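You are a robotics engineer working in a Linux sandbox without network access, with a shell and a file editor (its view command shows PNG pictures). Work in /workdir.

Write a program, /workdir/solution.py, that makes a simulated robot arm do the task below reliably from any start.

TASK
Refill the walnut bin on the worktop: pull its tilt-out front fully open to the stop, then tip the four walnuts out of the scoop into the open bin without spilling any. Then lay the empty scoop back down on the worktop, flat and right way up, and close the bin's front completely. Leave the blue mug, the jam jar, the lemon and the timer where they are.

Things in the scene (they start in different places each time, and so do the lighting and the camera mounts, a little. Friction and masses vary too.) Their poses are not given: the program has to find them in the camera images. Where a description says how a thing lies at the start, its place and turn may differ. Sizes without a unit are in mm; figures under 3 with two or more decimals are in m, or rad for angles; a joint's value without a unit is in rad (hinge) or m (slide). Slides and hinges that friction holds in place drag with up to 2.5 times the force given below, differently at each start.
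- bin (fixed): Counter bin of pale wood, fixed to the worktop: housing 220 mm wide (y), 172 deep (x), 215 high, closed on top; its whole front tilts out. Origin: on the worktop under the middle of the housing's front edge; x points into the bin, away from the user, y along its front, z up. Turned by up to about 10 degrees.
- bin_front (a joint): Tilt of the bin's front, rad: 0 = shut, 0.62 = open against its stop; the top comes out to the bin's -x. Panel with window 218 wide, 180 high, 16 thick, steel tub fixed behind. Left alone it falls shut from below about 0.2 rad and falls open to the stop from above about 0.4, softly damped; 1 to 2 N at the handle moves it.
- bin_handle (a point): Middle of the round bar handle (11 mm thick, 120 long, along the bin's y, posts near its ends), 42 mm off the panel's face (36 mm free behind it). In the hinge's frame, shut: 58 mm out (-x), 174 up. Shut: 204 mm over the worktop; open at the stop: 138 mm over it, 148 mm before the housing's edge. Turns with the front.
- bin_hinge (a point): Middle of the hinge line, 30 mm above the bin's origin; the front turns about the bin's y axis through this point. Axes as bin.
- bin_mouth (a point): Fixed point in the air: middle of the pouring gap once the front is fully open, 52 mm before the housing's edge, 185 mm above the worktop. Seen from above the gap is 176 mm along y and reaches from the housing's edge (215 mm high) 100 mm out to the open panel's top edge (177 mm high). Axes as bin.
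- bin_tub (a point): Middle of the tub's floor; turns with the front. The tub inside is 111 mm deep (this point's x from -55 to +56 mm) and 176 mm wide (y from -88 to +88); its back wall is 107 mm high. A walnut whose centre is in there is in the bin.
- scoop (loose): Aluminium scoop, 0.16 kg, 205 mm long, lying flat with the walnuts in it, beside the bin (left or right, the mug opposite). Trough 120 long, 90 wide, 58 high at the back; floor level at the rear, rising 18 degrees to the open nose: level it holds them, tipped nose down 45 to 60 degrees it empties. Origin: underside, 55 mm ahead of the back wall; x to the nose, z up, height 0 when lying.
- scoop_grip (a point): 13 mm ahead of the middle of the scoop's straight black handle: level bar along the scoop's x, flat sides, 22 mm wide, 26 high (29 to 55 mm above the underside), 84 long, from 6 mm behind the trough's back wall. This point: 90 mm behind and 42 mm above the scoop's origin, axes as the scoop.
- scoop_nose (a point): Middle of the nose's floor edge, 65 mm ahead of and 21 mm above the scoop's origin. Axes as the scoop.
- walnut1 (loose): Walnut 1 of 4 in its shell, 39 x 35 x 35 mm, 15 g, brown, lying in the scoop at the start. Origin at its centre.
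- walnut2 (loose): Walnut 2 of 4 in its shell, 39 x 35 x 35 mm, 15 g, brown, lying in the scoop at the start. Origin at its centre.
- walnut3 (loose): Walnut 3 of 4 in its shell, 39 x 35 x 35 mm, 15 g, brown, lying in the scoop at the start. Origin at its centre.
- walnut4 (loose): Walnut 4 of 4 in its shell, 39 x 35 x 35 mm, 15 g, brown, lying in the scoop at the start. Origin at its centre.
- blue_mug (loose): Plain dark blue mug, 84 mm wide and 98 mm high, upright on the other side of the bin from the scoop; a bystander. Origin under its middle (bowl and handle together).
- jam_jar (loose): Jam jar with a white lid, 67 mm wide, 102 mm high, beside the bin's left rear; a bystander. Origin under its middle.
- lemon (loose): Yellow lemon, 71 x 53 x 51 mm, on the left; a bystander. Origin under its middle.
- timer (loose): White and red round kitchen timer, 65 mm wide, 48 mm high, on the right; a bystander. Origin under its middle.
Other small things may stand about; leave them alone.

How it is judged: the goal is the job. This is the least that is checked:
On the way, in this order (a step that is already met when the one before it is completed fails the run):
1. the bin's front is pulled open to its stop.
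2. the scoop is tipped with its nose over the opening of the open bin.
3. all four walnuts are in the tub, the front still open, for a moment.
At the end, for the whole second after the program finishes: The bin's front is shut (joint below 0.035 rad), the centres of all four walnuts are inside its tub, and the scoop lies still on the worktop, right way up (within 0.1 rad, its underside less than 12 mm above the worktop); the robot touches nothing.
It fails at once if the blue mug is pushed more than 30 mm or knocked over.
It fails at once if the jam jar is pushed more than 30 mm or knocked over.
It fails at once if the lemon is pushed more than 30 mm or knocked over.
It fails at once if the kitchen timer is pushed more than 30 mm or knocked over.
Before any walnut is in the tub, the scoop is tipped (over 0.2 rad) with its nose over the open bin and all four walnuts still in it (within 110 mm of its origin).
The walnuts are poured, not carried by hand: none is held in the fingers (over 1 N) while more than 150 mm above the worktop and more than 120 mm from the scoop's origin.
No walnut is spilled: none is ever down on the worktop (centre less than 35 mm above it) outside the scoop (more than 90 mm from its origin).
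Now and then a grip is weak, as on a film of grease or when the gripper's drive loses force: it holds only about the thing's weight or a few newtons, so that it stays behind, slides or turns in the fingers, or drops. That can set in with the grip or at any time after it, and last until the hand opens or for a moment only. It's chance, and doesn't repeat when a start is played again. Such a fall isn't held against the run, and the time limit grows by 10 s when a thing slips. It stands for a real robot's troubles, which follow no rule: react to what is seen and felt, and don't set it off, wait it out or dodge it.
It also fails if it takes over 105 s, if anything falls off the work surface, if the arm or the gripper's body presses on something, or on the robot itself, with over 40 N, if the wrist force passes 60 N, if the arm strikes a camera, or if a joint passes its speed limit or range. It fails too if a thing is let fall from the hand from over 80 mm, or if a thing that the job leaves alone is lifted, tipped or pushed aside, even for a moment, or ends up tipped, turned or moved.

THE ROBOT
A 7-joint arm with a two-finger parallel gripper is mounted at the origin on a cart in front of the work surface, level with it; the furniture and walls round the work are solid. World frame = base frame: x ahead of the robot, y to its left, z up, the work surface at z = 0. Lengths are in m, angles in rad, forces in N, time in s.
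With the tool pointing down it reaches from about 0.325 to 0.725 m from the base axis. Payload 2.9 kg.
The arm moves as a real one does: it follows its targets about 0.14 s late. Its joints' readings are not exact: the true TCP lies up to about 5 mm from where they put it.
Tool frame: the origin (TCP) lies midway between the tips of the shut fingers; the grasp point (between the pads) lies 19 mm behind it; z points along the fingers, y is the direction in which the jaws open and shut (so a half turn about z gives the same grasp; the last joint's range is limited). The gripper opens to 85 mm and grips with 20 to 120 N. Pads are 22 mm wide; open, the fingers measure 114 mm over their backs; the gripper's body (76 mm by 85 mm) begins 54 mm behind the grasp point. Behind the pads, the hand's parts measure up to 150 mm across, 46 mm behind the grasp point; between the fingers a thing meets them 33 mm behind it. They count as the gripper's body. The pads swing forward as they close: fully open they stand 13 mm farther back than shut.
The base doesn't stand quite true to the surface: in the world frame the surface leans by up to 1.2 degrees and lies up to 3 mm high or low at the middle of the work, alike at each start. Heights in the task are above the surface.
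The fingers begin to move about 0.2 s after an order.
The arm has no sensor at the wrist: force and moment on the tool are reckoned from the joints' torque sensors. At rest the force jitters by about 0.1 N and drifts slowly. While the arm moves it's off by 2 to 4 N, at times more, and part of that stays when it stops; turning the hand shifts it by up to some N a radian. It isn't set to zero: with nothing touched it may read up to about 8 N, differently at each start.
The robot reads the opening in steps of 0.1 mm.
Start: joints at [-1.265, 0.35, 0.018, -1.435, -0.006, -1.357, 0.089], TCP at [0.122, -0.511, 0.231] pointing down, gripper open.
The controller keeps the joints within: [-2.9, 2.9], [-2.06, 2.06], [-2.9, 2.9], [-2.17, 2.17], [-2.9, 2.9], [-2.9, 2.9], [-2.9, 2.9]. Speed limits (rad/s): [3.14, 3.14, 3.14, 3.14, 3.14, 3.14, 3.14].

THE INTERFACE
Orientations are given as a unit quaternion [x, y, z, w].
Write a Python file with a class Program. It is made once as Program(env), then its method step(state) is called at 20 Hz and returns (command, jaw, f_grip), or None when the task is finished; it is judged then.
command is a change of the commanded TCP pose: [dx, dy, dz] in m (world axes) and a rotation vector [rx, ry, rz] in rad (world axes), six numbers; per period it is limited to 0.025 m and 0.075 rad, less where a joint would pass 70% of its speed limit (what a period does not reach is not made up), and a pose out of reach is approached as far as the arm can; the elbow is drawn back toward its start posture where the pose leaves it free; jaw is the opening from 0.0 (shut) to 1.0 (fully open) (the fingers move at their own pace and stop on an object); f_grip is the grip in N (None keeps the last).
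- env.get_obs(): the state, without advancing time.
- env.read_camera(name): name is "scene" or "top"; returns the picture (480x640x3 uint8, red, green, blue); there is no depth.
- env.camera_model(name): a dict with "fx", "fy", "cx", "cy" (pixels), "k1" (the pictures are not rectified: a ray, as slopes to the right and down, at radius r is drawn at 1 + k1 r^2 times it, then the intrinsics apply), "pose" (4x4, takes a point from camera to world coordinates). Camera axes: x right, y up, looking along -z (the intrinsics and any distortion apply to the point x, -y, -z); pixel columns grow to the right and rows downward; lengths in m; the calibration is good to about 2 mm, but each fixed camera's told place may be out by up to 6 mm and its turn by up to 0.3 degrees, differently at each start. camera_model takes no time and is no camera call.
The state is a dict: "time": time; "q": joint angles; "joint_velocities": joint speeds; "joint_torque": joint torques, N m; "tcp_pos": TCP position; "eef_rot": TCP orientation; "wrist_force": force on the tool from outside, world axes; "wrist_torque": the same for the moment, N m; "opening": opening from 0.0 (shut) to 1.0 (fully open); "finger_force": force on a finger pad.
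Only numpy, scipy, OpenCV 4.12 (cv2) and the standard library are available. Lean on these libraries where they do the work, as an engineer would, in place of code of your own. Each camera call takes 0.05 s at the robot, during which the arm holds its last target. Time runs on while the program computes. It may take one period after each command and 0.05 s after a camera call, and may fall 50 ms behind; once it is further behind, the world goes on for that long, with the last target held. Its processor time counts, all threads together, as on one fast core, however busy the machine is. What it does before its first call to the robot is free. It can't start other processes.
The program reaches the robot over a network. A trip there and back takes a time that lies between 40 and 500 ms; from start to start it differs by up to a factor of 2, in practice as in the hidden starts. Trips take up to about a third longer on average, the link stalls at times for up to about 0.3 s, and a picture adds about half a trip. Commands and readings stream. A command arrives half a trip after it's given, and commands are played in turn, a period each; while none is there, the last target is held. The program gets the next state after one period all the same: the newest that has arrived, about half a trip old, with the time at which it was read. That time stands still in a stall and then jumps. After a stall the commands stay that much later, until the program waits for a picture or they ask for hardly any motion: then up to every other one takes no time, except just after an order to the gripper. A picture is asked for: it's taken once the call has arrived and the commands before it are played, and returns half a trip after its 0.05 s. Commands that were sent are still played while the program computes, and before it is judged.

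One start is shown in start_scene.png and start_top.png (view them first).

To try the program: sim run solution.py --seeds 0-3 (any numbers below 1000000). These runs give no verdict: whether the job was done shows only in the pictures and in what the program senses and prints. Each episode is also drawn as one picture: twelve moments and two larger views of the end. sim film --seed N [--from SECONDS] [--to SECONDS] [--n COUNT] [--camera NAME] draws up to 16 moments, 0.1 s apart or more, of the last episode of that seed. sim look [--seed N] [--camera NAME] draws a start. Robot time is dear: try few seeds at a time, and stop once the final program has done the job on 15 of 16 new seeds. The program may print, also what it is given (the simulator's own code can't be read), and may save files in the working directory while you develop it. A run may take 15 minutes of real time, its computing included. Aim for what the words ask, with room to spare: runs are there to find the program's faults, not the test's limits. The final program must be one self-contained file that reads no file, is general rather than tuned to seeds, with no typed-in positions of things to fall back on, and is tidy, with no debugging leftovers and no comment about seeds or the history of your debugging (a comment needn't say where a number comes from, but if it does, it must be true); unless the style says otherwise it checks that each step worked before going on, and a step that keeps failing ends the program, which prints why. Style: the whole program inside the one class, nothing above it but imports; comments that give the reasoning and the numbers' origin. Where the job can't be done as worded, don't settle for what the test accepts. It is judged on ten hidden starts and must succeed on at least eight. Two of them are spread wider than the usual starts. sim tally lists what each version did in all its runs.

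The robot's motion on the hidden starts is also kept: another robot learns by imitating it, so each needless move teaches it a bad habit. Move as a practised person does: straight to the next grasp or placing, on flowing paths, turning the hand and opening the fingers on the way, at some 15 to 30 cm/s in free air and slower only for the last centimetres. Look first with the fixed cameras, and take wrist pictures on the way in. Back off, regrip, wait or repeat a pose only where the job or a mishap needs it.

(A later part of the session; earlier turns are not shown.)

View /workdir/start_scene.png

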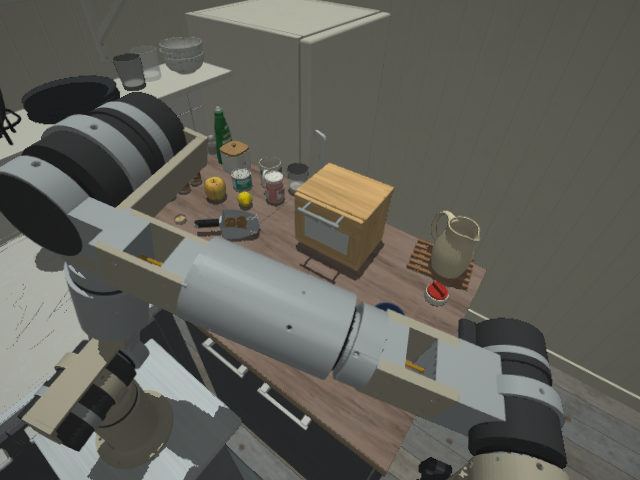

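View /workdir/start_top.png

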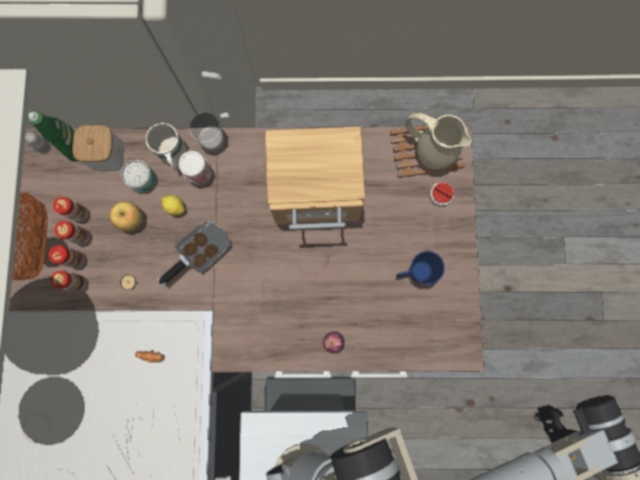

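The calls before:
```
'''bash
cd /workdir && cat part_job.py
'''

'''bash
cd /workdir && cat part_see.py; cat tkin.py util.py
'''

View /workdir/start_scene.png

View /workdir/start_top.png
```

```text
    # ------------------------------------------------------------------ the bin's front

    def at_bar(self, angles, leans, behind, above, yaw):
        """The hand's poses for angles of the front, with the grasp point behind and above the bar.

        Behind and above are in the frame of the hand, which leans toward the robot. It leans
        less than asked where the arm can't fold so far: the wrist stays 0.42 m or more from
        the shoulder, and the elbow's range ends at about 0.40.
        """
        def offset(lean, back, up):
            lean, back, up = np.broadcast_arrays(lean, back, up)
            local = [-back * np.cos(lean) - up * np.sin(lean), 0 * lean, up * np.cos(lean) - back * np.sin(lean)]
            return np.stack(local, -1) @ self.rotation(self.bin).T

        angles, leans, behind, above = np.broadcast_arrays(angles, leans, behind, above)
        bars = self.placed(self.front_pose(angles), [self.BAR])[:, 0]
        tried = np.linspace(0.6, -0.3, 19)
        wrists = bars[:, None] + offset(tried, behind[:, None], above[:, None] + self.LINKS[-1, 2])
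        spans = np.linalg.norm(wrists - self.SHOULDER, axis=-1)
        most = [np.interp(0, row - 0.42 - 0.06 * np.maximum(tried, 0), tried) for row in spans]
        leans, turn = np.minimum(leans, most), yaw - self.bin[3]
        return np.c_[bars + offset(leans, behind, above), np.full(len(bars), yaw),
                     -leans * np.cos(turn), -leans * np.sin(turn)]

    def see_front(self, first):
        """The front's angle as the first camera that shows the handle sees it, or None."""
        for name in sorted(self.camera_error, key=lambda other: other != first):
            angle = self.front_angle(self.look(name))
            if angle is not None:
                return angle - self.shut_reading[name]
        return None

    def open_front(self):
        """Takes the handle from above and draws it along its arc to the stop."""
        yaw = self.nearest(self.bin[3] + np.pi / 2, np.clip(self.pose[3], -2, 2), np.pi)
        angles = np.linspace(self.angle, self.STOP - 0.01, 16)
        arc = self.at_bar(angles, 0.1 + 0.4 * angles, 0.0, 0.006, yaw)
        # The lean that is possible at the stop sets an even turn of the hand over the whole pull.
        arc[:, 4:] = np.linspace(arc[0, 4:], arc[-1, 4:], len(arc))

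        def set_fingers(left):
            # Ordered now, the fingers start as the arm arrives. They are set 2 mm
            # under the bar's thickness: a light pinch in which it can turn.
            self.gap = 0.009 if left < 0.1 else self.BAR_GAP

        def ease_off(left):
            if self.opening() < 0.0094:
                raise self.Mishap("the fingers missed the bin's handle")
            # Toward the end the front's own weight pulls it outward. Slack fingers
            # let it down onto the stop without forcing it there.
            if left < 0.55:
                self.gap = 0.028

        self.force = 20.0
        yield from self.follow(self.reach(arc[0], self.BAR_GAP), set_fingers)
        yield from self.wait(1.2, until=lambda: self.opening() < 0.015)
        yield from self.follow(self.path(self.pose, [self.leg(arc[1:], pace=0.45)]), ease_off)
        self.angle = self.STOP

    def push_arc(self):
        """The hand's poses for pushing the handle shut with the sides of the fingers.

        The bar has to rise steeply at first and binds on fingers that rise any less. So they
        start low, 13 mm short of it, slide up it by 11 mm, and lean under it as reach allows.
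        """
        # From the stop the push ends 9 mm early, well inside the range from which the front falls
        # shut, so that it can't jam against the housing. A front that has stuck is pushed home.
        angles = np.linspace(self.angle, 0.05 if self.angle > 0.25 else -0.01, 16)
        above = np.interp(angles, [0.35, self.STOP], [-0.002, -0.013])
        behind = np.full(len(angles), 0.0165)    # half a pad and half the bar
        return self.at_bar(np.r_[angles[0], angles], 0.4, np.r_[behind[0] + 0.013, behind],
                           np.r_[above[0] - 0.008, above], self.bin[3])

    def shut_front(self, arc):
        # The hand leaves up and to the left, out of both cameras' view of the handle.
        away = arc[-1] + np.r_[self.rotation(self.bin) @ [-0.05, 0.03, 0.07], 0, 0, 0]
        pace = 0.5 if self.angle > 0.25 else 0.08
        yield from self.follow(self.path(self.pose, [self.leg(arc[1:], pace=pace), self.leg(away, 0.3)]))
        for _ in range(2):
            angle = self.see_front("top")
            if angle is not None and angle < self.SHUT:
                return
            yield from self.wait(0.6)
        raise self.Mishap("the bin's front is not seen shut")

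    # ------------------------------------------------------------------ the scoop

    def take_scoop(self, grasp):
        """Brings the fingers round the scoop's handle and starts them closing."""
        def set_fingers(left):
            if left < 0.1:
                self.gap, self.force = 0.0, self.SCOOP_FORCE
            elif left < 1 or self.bin_clearance(self.pose, self.hand_balls(self.SCOOP_GAP), self.angle) > 0.02:
                self.gap = self.SCOOP_GAP

        yield from self.follow(self.reach(self.holding(self.scoop, grasp), self.SCOOP_GAP), set_fingers)
        yield from self.wait(0.15)

    def grip_is_weak(self):
        """Whether the pads have lost force on the scoop's handle. Raises if the handle is gone.

        A sound grip reads within a few per cent of the force asked for, a weak one far less.
        """
        if self.opening() < 0.014:
            raise self.Mishap("the scoop is not in the fingers")
        return self.state["finger_force"] < 0.8 * self.force

    def let_go(self):
        self.gap = self.SCOOP_GAP
        yield from self.wait(1.2, until=lambda: self.opening() > 0.027)

    def carry(self, path, committed):
        """Carries the scoop from the worktop along a path, gripping afresh if the hold gives way.

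        A weak grip lets it turn in the fingers, so it goes back down to be taken again.
        In the last `committed` seconds of the path going on is the safer course.
        """
        def watch(left):
            # A lapse of a single period turns the scoop too little to matter.
            self.weak_periods += self.grip_is_weak()
            return self.weak_periods > 1 and left > committed

        for _ in range(self.GRIP_TRIES):
            self.gap, self.force, self.weak_periods = 0.0, self.SCOOP_FORCE, 0
            yield from self.wait(1.2, until=lambda: self.opening() < 0.024)
            yield from self.wait(0.2, until=lambda: not self.grip_is_weak())
            turned_at = yield from self.follow(path, watch)
            if turned_at is None:
                return
            print(f"The grip on the scoop gave way at {self.state['time']:.1f} s; taking it again.")
            yield from self.let_go()
            if turned_at > 0.06:
                raise self.Mishap("the scoop may have shifted in the fingers")
        raise self.Failure("the grip on the scoop keeps giving way")

    def shift_scoop(self):
        """Moves the scoop out from where the open front would keep the hand from its handle."""
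        plan = self.plan_shift()
        if plan is None:
            raise self.Failure("there is no way to take the scoop and keep clear of the bin")
        yield from self.take_scoop(plan.grasp)
        yield from self.carry(self.shift_path(plan), committed=0.7)
        yield from self.let_go()
        self.scoop = plan.spot

    def pour(self, plan):
        """Lifts the scoop, empties it into the bin and lays it back where it was."""
        start, high, tipping = self.pour_poses(plan)

        def watch(left):
            self.weak_periods += self.grip_is_weak()
            # A lighter grip lets a scoop that has turned a little settle flat without a knock.
            if left < 1.2:
                self.force = 40.0

        def put_back(first, raised_by):
            # It is let go 1 mm up, since the arm is too stiff to press it down gently.
            yield from self.follow(self.path(self.pose, [
                self.leg(first), self.leg(high + raised_by * self.UP, 0.6),
                self.leg(start + 0.015 * self.UP, plan.overlap),
                self.leg(start + 0.001 * self.UP, self.RAMP, pace=0.15)]), watch)

        # After a slip the nose may hang some 8 cm lower than it should, so it goes back higher.
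        try:
            # Tipping takes the last 2.2 s; by then the nose is coming over the mouth.
            yield from self.carry(self.pour_path(plan), committed=2.2)
            yield from self.wait(0.3)
            droop = 0.08 if self.weak_periods > 1 else 0.0
            yield from put_back(tipping[-2::-1] + np.outer(np.linspace(0, droop, len(tipping))[1:], self.UP), droop)
        except self.Mishap:
            if self.gap == 0 and self.opening() > 0.014 and self.pose[2] > start[2] + 0.07:
                yield from put_back(np.r_[self.pose[:2], high[2] + 0.08, self.pose[3], start[4:]], 0.08)
            raise
        yield from self.let_go()

    def check_poured(self):
        """Looks whether the scoop lies where it was put and is empty."""
        top = self.look("top")
        place, score = self.refine(top, self.scoop_pattern(), self.scoop[[0, 1, 3]], [0.012, 0.012, 0.1])
        if score > 0.5:
            self.scoop = self.lying(place)
        elif self.weak_periods > 1:
            # Where the arm hides the scoop, only a grip that was firm to the end vouches for it.
            raise self.Mishap("the scoop slipped and is not seen in its place")
        self.count_walnuts(top)
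        if self.loaded:
            raise self.Mishap("walnuts are left in the scoop")

    def count_walnuts(self, top):
        # One walnut makes a quarter of the cover that was seen at the start.
        self.loaded = self.walnut_cover(top) > 0.1 * self.full_cover
        self.spilled = self.stray_walnuts(top)

    # ------------------------------------------------------------------ the job

    def survey(self):
        """Finds the bin, the scoop and the free worktop from the start posture."""
        top, scene = self.look("top"), self.look("scene")
        self.bin = self.find_bin(top, scene)
        if self.bin is None:
            raise self.Failure("the bin is not seen")
        self.scoop = self.find_scoop(top)
        if self.scoop is None:
            raise self.Failure("the scoop is not seen")
        self.map_worktop(top)
        self.full_cover = self.walnut_cover(top)
        for view in (top, scene):
            angle = self.front_angle(view)
            self.shut_reading[view.name] = angle if angle is not None and angle < 0.05 else 0.0

    def take_stock(self):
        """After a mishap: lets go, moves out of the top camera's view and sees how things stand."""
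        if self.gap < 0.014:
            self.gap = self.SCOOP_GAP if self.gap == 0 else self.BAR_GAP
            yield from self.wait(1.2, until=lambda: self.opening() > 0.027)
        side = -np.sign(self.scoop[1])
        away = self.backed(self.pose, 0.055) if self.pose[2] < 0.24 else self.pose
        lookout = np.array([0.38, 0.3 * side, 0.29, np.clip(self.pose[3], -1.2, 1.2), 0, 0])
        yield from self.follow(self.path(self.pose, [
            self.leg(away), self.leg(self.raised(away, 0.29), self.RAMP), self.leg(lookout, 0.4)]))
        yield from self.wait(0.5)
        # At rest in free air the arm is where it was told, even if commands were cut short.
        self.pose = self.measured_pose()
        top = self.look("top")
        scoop, angle = self.find_scoop(top), self.see_front("top")
        if scoop is None:
            raise self.Failure("the scoop is not seen lying on the worktop")
        if angle is None:
            raise self.Failure("the bin's handle is not seen")
        self.scoop, self.angle = scoop, float(np.clip(angle, 0, self.STOP))
        self.count_walnuts(top)

    def refill(self):
        """Does whatever is left of the job."""
        pouring = self.loaded
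        if pouring:
            plan = self.plan_pour()
            if plan is None:
                yield from self.shift_scoop()
                plan = self.plan_pour()
            if plan is None:
                raise self.Failure("the arm can't bring the scoop to the bin's mouth")
            if self.angle < self.OPEN:
                yield from self.open_front()
            yield from self.take_scoop(plan.grasp)
            # While the fingers close, the camera on the side away from the arm checks the front.
            angle = self.see_front("scene" if self.scoop[1] > self.bin[1] else "top")
            if angle is None or angle < self.OPEN:
                raise self.Mishap("the bin's front is not seen open")
            yield from self.pour(plan)
        if self.angle >= self.SHUT:
            arc = self.push_arc()
            yield from self.follow(self.reach(arc[0], self.SCOOP_GAP))
            if pouring:
                self.check_poured()
            yield from self.shut_front(arc)

    def job(self):
        # Commands are changes of the commanded pose, which begins as that of the start posture.
        point, turn, _ = self.arm_pose(self.START_JOINTS[None])
        self.pose = self.hand_pose(point[0], turn[0], self.START_JOINTS[0])
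        self.survey()
        for attempt in range(self.TRIES):
            try:
                if attempt:
                    yield from self.take_stock()
                yield from self.refill()
            except self.Mishap as mishap:
                print(f"Mishap at {self.state['time']:.1f} s: {mishap}.")
                continue
            if self.spilled:
                raise self.Failure(f"the bin is shut, but {self.spilled} walnut(s) lie on the worktop")
            print(f"Done at {self.state['time']:.1f} s: the scoop is empty and the bin is shut.")
            return
        raise self.Failure(f"still not done after {self.TRIES} tries")
```

```text
    # ------------------------------------------------------------------ seeing

    def look(self, name):
        """Takes a picture and turns it into maps that say how well each pixel fits a material.

        Colour ratios taken against the worktop's own hardly change with the light's tint
        or with shadows. Measured that way (log R/G, log G/B), bare metal is about
        (-0.15, -0.09), the bin's wood (0, 0.22), and a walnut (0.09, 0.22) and dark.
        """
        picture = self.env.read_camera(name).astype(np.float32)
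        view = SimpleNamespace(name=name, model=self.env.camera_model(name))
        r, g, b = cv2.split(cv2.log(picture + 6))
        view.red, view.yellow, view.light = r - g, g - b, (r + g + b) / 3
        if self.worktop_colour is None:
            # The first picture is from above, and most of the space before the robot is bare.
            spots = self.grid(np.linspace(0.3, 0.8, 25), np.linspace(-0.4, 0.25, 30), [0])
            self.worktop_colour = [float(np.median(self.sample(view, m, spots)))
                                   for m in ("red", "yellow", "light")]
        red, yellow, light = (m - c for m, c in
                              zip((view.red, view.yellow, view.light), self.worktop_colour))
        view.metal = np.clip(-red / 0.14, 0, 1) * np.clip((red + 0.36) / 0.1, 0, 1) * (yellow < 0.05)
        view.wood = np.clip(yellow / 0.2, 0, 1) * (yellow < 0.36)
        view.walnut = (np.clip((yellow - 0.02) / 0.06, 0, 1) * np.clip((red + 0.02) / 0.04, 0, 1)
                       * np.clip(-light / 0.15, 0, 1))
        # The white hob has the metal's colour, but it is brighter.
        view.scoop = np.maximum(view.metal * np.clip((0.35 - light) / 0.2, 0.3, 1), view.walnut)
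        view.dark = np.clip(-light / 0.8, 0, 1)
        view.bare = ((np.abs(red) < 0.075) & (np.abs(yellow) < 0.075)).astype(np.float32)
        # Weighted with brightness, a blurred edge lies where the true one does.
        brightness = np.exp(light)
        view.lit_wood, view.lit_metal = view.wood * brightness, view.metal * brightness
        return view

    def sample(self, view, material, points):
        """The values of one of a picture's maps where it shows the points."""
        model = view.model
        points = (points - self.camera_error[view.name]) @ self.LEAN.T + self.LEVEL_SEEN
        local = ((points - model["pose"][:3, 3]) @ model["pose"][:3, :3]).astype(np.float32)
        right, down = -local[..., 0] / local[..., 2], local[..., 1] / local[..., 2]
        stretch = 1 + float(model["k1"]) * (right ** 2 + down ** 2)
        column = (model["fx"] * right * stretch + model["cx"]).astype(np.float32)
        row = (model["fy"] * down * stretch + model["cy"]).astype(np.float32)
        shape = (-1, column.shape[-1])
        return cv2.remap(getattr(view, material), column.reshape(shape), row.reshape(shape),
                         cv2.INTER_LINEAR, borderMode=cv2.BORDER_REPLICATE).reshape(column.shape)

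    def plan_view(self, view, material, height):
        """A map of the work area seen straight down at a height, and its cells' places."""
        xs, ys = (np.arange(low, high, self.CELL) for low, high in self.AREA)
        cells = self.grid(xs, ys, [height]).reshape(len(xs), len(ys), 3)
        return self.sample(view, material, cells), cells

    def read_plan(self, plan, points):
        """A plan view's values under the points."""
        cells = (points[..., :2] - np.array(self.AREA)[:, 0]) / self.CELL
        return map_coordinates(plan, np.moveaxis(cells, -1, 0), order=1, mode="nearest")

    def match(self, view, pattern, pose):
        """How well a pattern, a list of (material, weight, points), fits the picture at each pose."""
        turn, origin = self.rotation(pose).swapaxes(-1, -2), pose[..., None, :3]
        return sum(weight * self.sample(view, material, points @ turn + origin).mean(-1)
                   for material, weight, points in pattern)

    def refine(self, view, pattern, place, reach):
        """The (x, y, yaw) about a first guess at which a pattern fits best, and its score.

        A grid that reaches so far to each side is searched and then halved, four times over.
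        """
        steps = np.linspace(-1, 1, 5)
        for scale in (1, 0.5, 0.25, 0.125):
            places = place + self.grid(steps, steps, steps) * reach * scale
            scores = self.match(view, pattern, self.lying(places))
            place = places[scores.argmax()]
        return place, scores.max()

    def bar_line(self, aside):
        """Points along the bin's handle in the hinge's frame, or along a line beside it."""
        return self.BAR + self.grid([aside], np.linspace(-0.055, 0.055, 20), [0.3 * aside])

    def bin_pattern(self):
        """The shut bin: wood just inside its top's outline and none just outside, and the handle.

        In the pictures the lid overhangs the housing: it measures 228 by 174 mm.
        """
        def outline(out):
            across, deep = np.linspace(-0.1, 0.1, 20), np.linspace(0.005, 0.165, 16)
            return np.vstack([self.grid([0.174 + out], across, [0.215]),
                              self.grid([-0.016 - out], across, [0.210]),
                              self.grid(deep, [-0.114 - out, 0.114 + out], [0.215])])
        beside = np.vstack([self.bar_line(-0.01), self.bar_line(0.01)])
        return [("lit_wood", 1, outline(-0.002)), ("lit_wood", -1, outline(0.002)),
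                ("lit_metal", 0.25, self.HINGE + self.bar_line(0)), ("lit_metal", -0.25, self.HINGE + beside)]

    def scoop_pattern(self):
        """The lying scoop: its trough's outline at half height, and the dark handle."""
        def outline(out):
            return np.vstack([self.grid(np.linspace(-0.05, 0.05, 8), [-0.045 - out, 0.045 + out], [0.028]),
                              self.grid([0.065 + out], np.linspace(-0.03, 0.03, 5), [0.021]),
                              self.grid([-0.055 - out], [-0.038, -0.027, 0.027, 0.038], [0.035])])
        along = np.linspace(-0.138, -0.070, 7)
        handle = self.grid(along, [-0.007, 0, 0.007], [0.045])
        beside = self.grid(along, [-0.017, 0.017], [0.045])
        return [("scoop", 1, np.vstack([outline(-0.004), outline(-0.010)])),
                ("scoop", -1, np.vstack([outline(0.004), outline(0.012)])),
                ("dark", 0.4, handle), ("dark", -0.4, beside),
                ("metal", 0.2, handle), ("metal", -0.2, beside),
                ("walnut", 0.3, self.grid([-0.035, -0.015, 0.005], [-0.02, 0.02], [0.025]))]

    def find_bin(self, top, scene):
        """The shut bin's pose, or None. Its top is the largest patch of pale wood."""
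        wood, cells = self.plan_view(top, "wood", 0.215)
        mask = cv2.morphologyEx((wood > 0.7).astype(np.uint8), cv2.MORPH_OPEN, np.ones((15, 15)))
        count, labels, stats, _ = cv2.connectedComponentsWithStats(mask)
        if count < 2:
            return None
        middle = cells[labels == 1 + np.argmax(stats[1:, cv2.CC_STAT_AREA])].mean(0)
        pattern = self.bin_pattern()
        ahead, aside, yaw = self.grid(np.arange(-0.09, -0.054, 0.004), np.arange(-0.008, 0.009, 0.004),
                                      np.arange(-0.32, 0.33, 0.04)).T
        places = np.c_[middle[0] + ahead * np.cos(yaw), middle[1] + ahead * np.sin(yaw) + aside, yaw]
        guess = places[self.match(top, pattern, self.lying(places)).argmax()]
        place, score = self.refine(top, pattern, guess, [0.004, 0.004, 0.03])
        if score < 0.35:
            return None
        # The cameras' mounting errors are independent, so the mean of the two is the better
        # guess. Each camera's distance from it corrects whatever else that camera sees.
        places = place + self.grid(np.arange(-0.018, 0.019, 0.003), np.arange(-0.018, 0.019, 0.003), [0])
        guess = places[self.match(scene, pattern, self.lying(places)).argmax()]
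        other, score = self.refine(scene, pattern, guess, [0.003, 0.003, 0.015])
        if score > 0.3:
            half = (other - place) / 2 * [1, 1, 0]
            self.camera_error = {"top": half, "scene": -half}
            place = (place + other) / 2
        return self.lying(place)

    def find_scoop(self, top):
        """The pose of the scoop lying on the worktop, or None."""
        # Places to try: walnuts with metal round them, and trough-sized patches of either.
        patch, cells = self.plan_view(top, "scoop", 0.03)
        walnut, metal = (cv2.blur(self.plan_view(top, m, 0.03)[0], (size, size))
                         for m, size in (("walnut", 13), ("metal", 21)))
        in_reach, centres = np.hypot(cells[..., 0], cells[..., 1]) < 0.82, []
        for response, count in ((walnut * metal, 3), (cv2.blur(patch, (17, 17)) - cv2.blur(patch, (37, 37)), 4)):
            peaks = (response == cv2.dilate(response, np.ones((15, 15)))) & (response > 0.03) & in_reach
            centres += list(cells[peaks][np.argsort(-response[peaks])[:count]] * [1, 1, 0])
        pattern = self.scoop_pattern()
        shifts = self.grid([-0.015, 0, 0.015], [-0.015, 0, 0.015], np.arange(-np.pi, np.pi, 0.17))
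        guesses = []
        for centre in centres:
            scores = self.match(top, pattern, self.lying(centre + shifts))
            guesses.append((scores.max(), centre + shifts[scores.argmax()]))
        fits = [self.refine(top, pattern, guess, [0.012, 0.012, 0.14])
                for _, guess in sorted(guesses, key=lambda g: -g[0])[:2]]
        place, score = max(fits, key=lambda fit: fit[1], default=(None, 0))
        return self.lying(place) if score > 0.5 else None

    def map_worktop(self, top):
        """Notes how far each spot is from anything that isn't bare worktop, and from loose things."""
        bare, cells = self.plan_view(top, "bare", 0.03)
        in_scoop, in_bin = self.seen_from(self.scoop, cells), self.seen_from(self.bin, cells)
        own = ((np.abs(in_scoop[..., 0] - 0.005) < 0.075) & (np.abs(in_scoop[..., 1]) < 0.06)
               | (np.abs(in_scoop[..., 0] + 0.1) < 0.058) & (np.abs(in_scoop[..., 1]) < 0.022))
        covered = cv2.morphologyEx(((bare < 0.5) & ~own).astype(np.uint8), cv2.MORPH_OPEN, np.ones((3, 3)))
        self.to_covered = cv2.distanceTransform(1 - covered, cv2.DIST_L2, 5) * self.CELL
        # Grey patches far larger than any loose thing are the hob and the floor.
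        grey = (self.plan_view(top, "metal", 0.03)[0] > 0.3) & ~own
        flat = cv2.dilate(cv2.morphologyEx(grey.astype(np.uint8), cv2.MORPH_OPEN, np.ones((21, 21))), np.ones((7, 7)))
        near_bin = (in_bin[..., 0] > -0.04) & (np.abs(in_bin[..., 1]) < 0.125) | (
            (in_bin[..., 0] > -0.09) & (np.abs(in_bin[..., 1]) < 0.11))
        things = cv2.morphologyEx(covered * (1 - flat) * ~near_bin, cv2.MORPH_OPEN, np.ones((8, 8)))
        self.to_things = cv2.distanceTransform(1 - things, cv2.DIST_L2, 5) * self.CELL

    def front_angle(self, view):
        """The front's angle from where the picture shows its handle, or None if that is hidden.

        The handle is a bright metal line with the panel's wooden top edge in its place behind
        it. The open front's window can pass for a shut handle, so the outermost match counts.
        """
        angles = np.arange(-0.06, self.STOP + 0.06, 0.004)
        poses = self.front_pose(angles)
        bar, outer, inner = (self.match(view, [("lit_metal", 1, self.bar_line(aside))], poses)
                             for aside in (0, -0.01, 0.01))
        edge = self.match(view, [("wood", 1, self.grid([-0.008], np.linspace(-0.1, 0.1, 20), [0.18]))], poses)
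        scores = (bar - np.maximum(outer, inner)) * edge
        if scores.max() < 0.2:
            return None
        peak = np.abs(angles - angles[scores >= 0.2].max()) < 0.07
        return np.average(angles[peak], weights=np.maximum(scores[peak] - scores[peak].max() / 2, 0))

    def walnut_cover(self, top):
        """The share of the scoop's floor that the picture shows as walnut."""
        floor = self.grid(np.linspace(-0.05, 0.06, 40), np.linspace(-0.038, 0.038, 28), [0.025])
        return self.sample(top, "walnut", self.placed(self.scoop, floor)).mean()

    def stray_walnuts(self, top):
        """How many walnuts lie on what was bare worktop at the start, outside scoop and bin."""
        walnut, cells = self.plan_view(top, "walnut", 0.018)
        in_scoop, in_bin = self.seen_from(self.scoop, cells), self.seen_from(self.bin, cells)
        elsewhere = ((np.abs(in_scoop[..., 0] - 0.005) > 0.06) | (np.abs(in_scoop[..., 1]) > 0.045)) & (
            (in_bin[..., 0] < -0.11) | (np.abs(in_bin[..., 1]) > 0.17))
        brown = walnut * self.plan_view(top, "wood", 0.018)[0] > 0.5
        mask = (brown & elsewhere & (self.to_covered > 0)).astype(np.uint8)
        mask = cv2.morphologyEx(mask, cv2.MORPH_OPEN, cv2.getStructuringElement(cv2.MORPH_ELLIPSE, (5, 5)))
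        return cv2.connectedComponents(mask)[0] - 1

"""Offline dry run of the whole job on a kinematic stand-in: joint margins, rates, clearances."""
import pickle,time,sys,numpy as np,io,contextlib
from solution import Program, Rotation
np.set_printoptions(precision=2,suppress=True,linewidth=170)
L=pickle.load(open('data/layouts.pk','rb'))
def run(b,s,tc,tt):
    class P(Program):
        def survey(p): p.bin,p.scoop,p.to_covered,p.to_things=b,s,tc,tt
        def see_front(p,f): return p.angle if p.gap==0 else 0
        def check_poured(p): pass
        def plan_pour(p): p.plan=super().plan_pour(); return p.plan
    p=P(None);q=p.START_JOINTS.copy();rec=[];op=.085
    for i in range(3000):
        st=dict(time=i*.05,q=q,wrist_force=np.zeros(3),opening=op/.085,finger_force=90.)
        with contextlib.redirect_stdout(io.StringIO()) as f: out=p.step(st)
        if out is None: break
        op=max(p.gap,.0205 if p.gap==0 else .0101)
        qn=p.predict_joints(p.pose[None,None],.05)[0,0]
        g=p.commands;n=[]
        while g is not None and hasattr(g,'gi_code'): n.append(g.gi_code.co_name); g=g.gi_yieldfrom
        n=n[2]
        cl=p.bin_clearance(p.pose,p.hand_balls(op),p.angle) if n not in('shut_front','open_front') else 1
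        rec.append((qn,abs(qn-q).max()/.05,np.linalg.norm(out[0][3:]),cl,n,p.pose.copy()));q=qn
    if not rec: return 'FAIL '+f.getvalue().strip(),True
    Q=np.array([r[0] for r in rec]);k=Q[:,3].argmin();c=np.array([r[3] for r in rec]);N=[r[4] for r in rec]
    near=np.array([np.linalg.norm(r[5][:3]-p.placed(p.front_pose(.62),[p.BAR])[0])<.07 for r in rec]);c2=np.where(near,1,c)
    bad='Done' not in f.getvalue() or Q[:,3].min()<-2.14 or Q[:,3].max()>-.42 or abs(Q[:,6]).max()>2.83 or max(r[1] for r in rec)>2.1 or c2.min()<.008 or c.min()<-.004 or Q[:,5].max()>-.25
    return 'T %.1f q4 %.2f(%s) %.2f q6 %.2f %.2f q7 %.2f rate %.2f rot %.3f cl %.0f(%s) near %.0f %s %s %s'%(i*.05,Q[k,3],N[k],Q[:,3].max(),Q[:,5].min(),Q[:,5].max(),abs(Q[:,6]).max(),max(r[1] for r in rec),max(r[2] for r in rec),c2.min()*1e3,N[c2.argmin()],c.min()*1e3,'SHIFT'*('shift_scoop' in N),'SWERVE'*bool(p.plan and p.plan.swerve),f.getvalue().strip()[:60]*('Done' not in f.getvalue())),bad
def one(k):
    if k<len(L): b,s,tc,tt=L[k]
    else:
        r=np.random.default_rng(k);b0,s0,tc,tt=L[k%len(L)];tc=np.ones_like(tc);tt=np.ones_like(tt);p=Program(None)
        while 1:
            b=p.lying([r.uniform(.49,.70),r.uniform(-.17,.14),r.uniform(-.2,.2)]);s=p.lying([r.uniform(.35,.62),r.choice([-1,1])*r.uniform(.18,.42),r.uniform(-np.pi,np.pi)])
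            pts=p.seen_from(b,p.placed(s,p.grid([-.145,-.055,.065],[-.045,.045],[0])))
            g=p.placed(s,[p.GRIP])[0]
            if ((abs(pts[:,1])>.135)|(pts[:,0]<-.06)).all() and .34<np.hypot(*g[:2])<.74: break
    m,bad=run(b,s,tc,tt);return k,b[[0,1,3]],s[[0,1,3]],m,bad
if __name__=='__main__':
    from multiprocessing import Pool
    R=Pool(4).map(one,range(int(sys.argv[1]),int(sys.argv[2])))
    for r in R:
        if r[4]: print('!'*int(r[4]),*r[:4])
    print(len(R),sum(r[4] for r in R),np.mean([float(r[3].split()[1]) for r in R if r[3][0]=='T']))
import numpy as np, cv2, pickle, glob
def proj(m,P):
    P=np.asarray(P,float);T=m['pose'];c=(P-T[:3,3])@T[:3,:3]
    x=c[...,0]/-c[...,2];y=c[...,1]/c[...,2];d=1+m['k1']*(x*x+y*y)
    return np.stack([m['fx']*x*d+m['cx'],m['fy']*y*d+m['cy']],-1)
def ortho(im,m,z,x0=.9,x1=.15,y0=.7,y1=-.55,res=.001):
    X,Y=np.meshgrid(np.arange(x0,x1,-res),np.arange(y0,y1,-res),indexing='ij')
    uv=proj(m,np.stack([X,Y,X*0+z],-1)).astype(np.float32)
    return cv2.remap(im,uv[...,0],uv[...,1],cv2.INTER_CUBIC)
```

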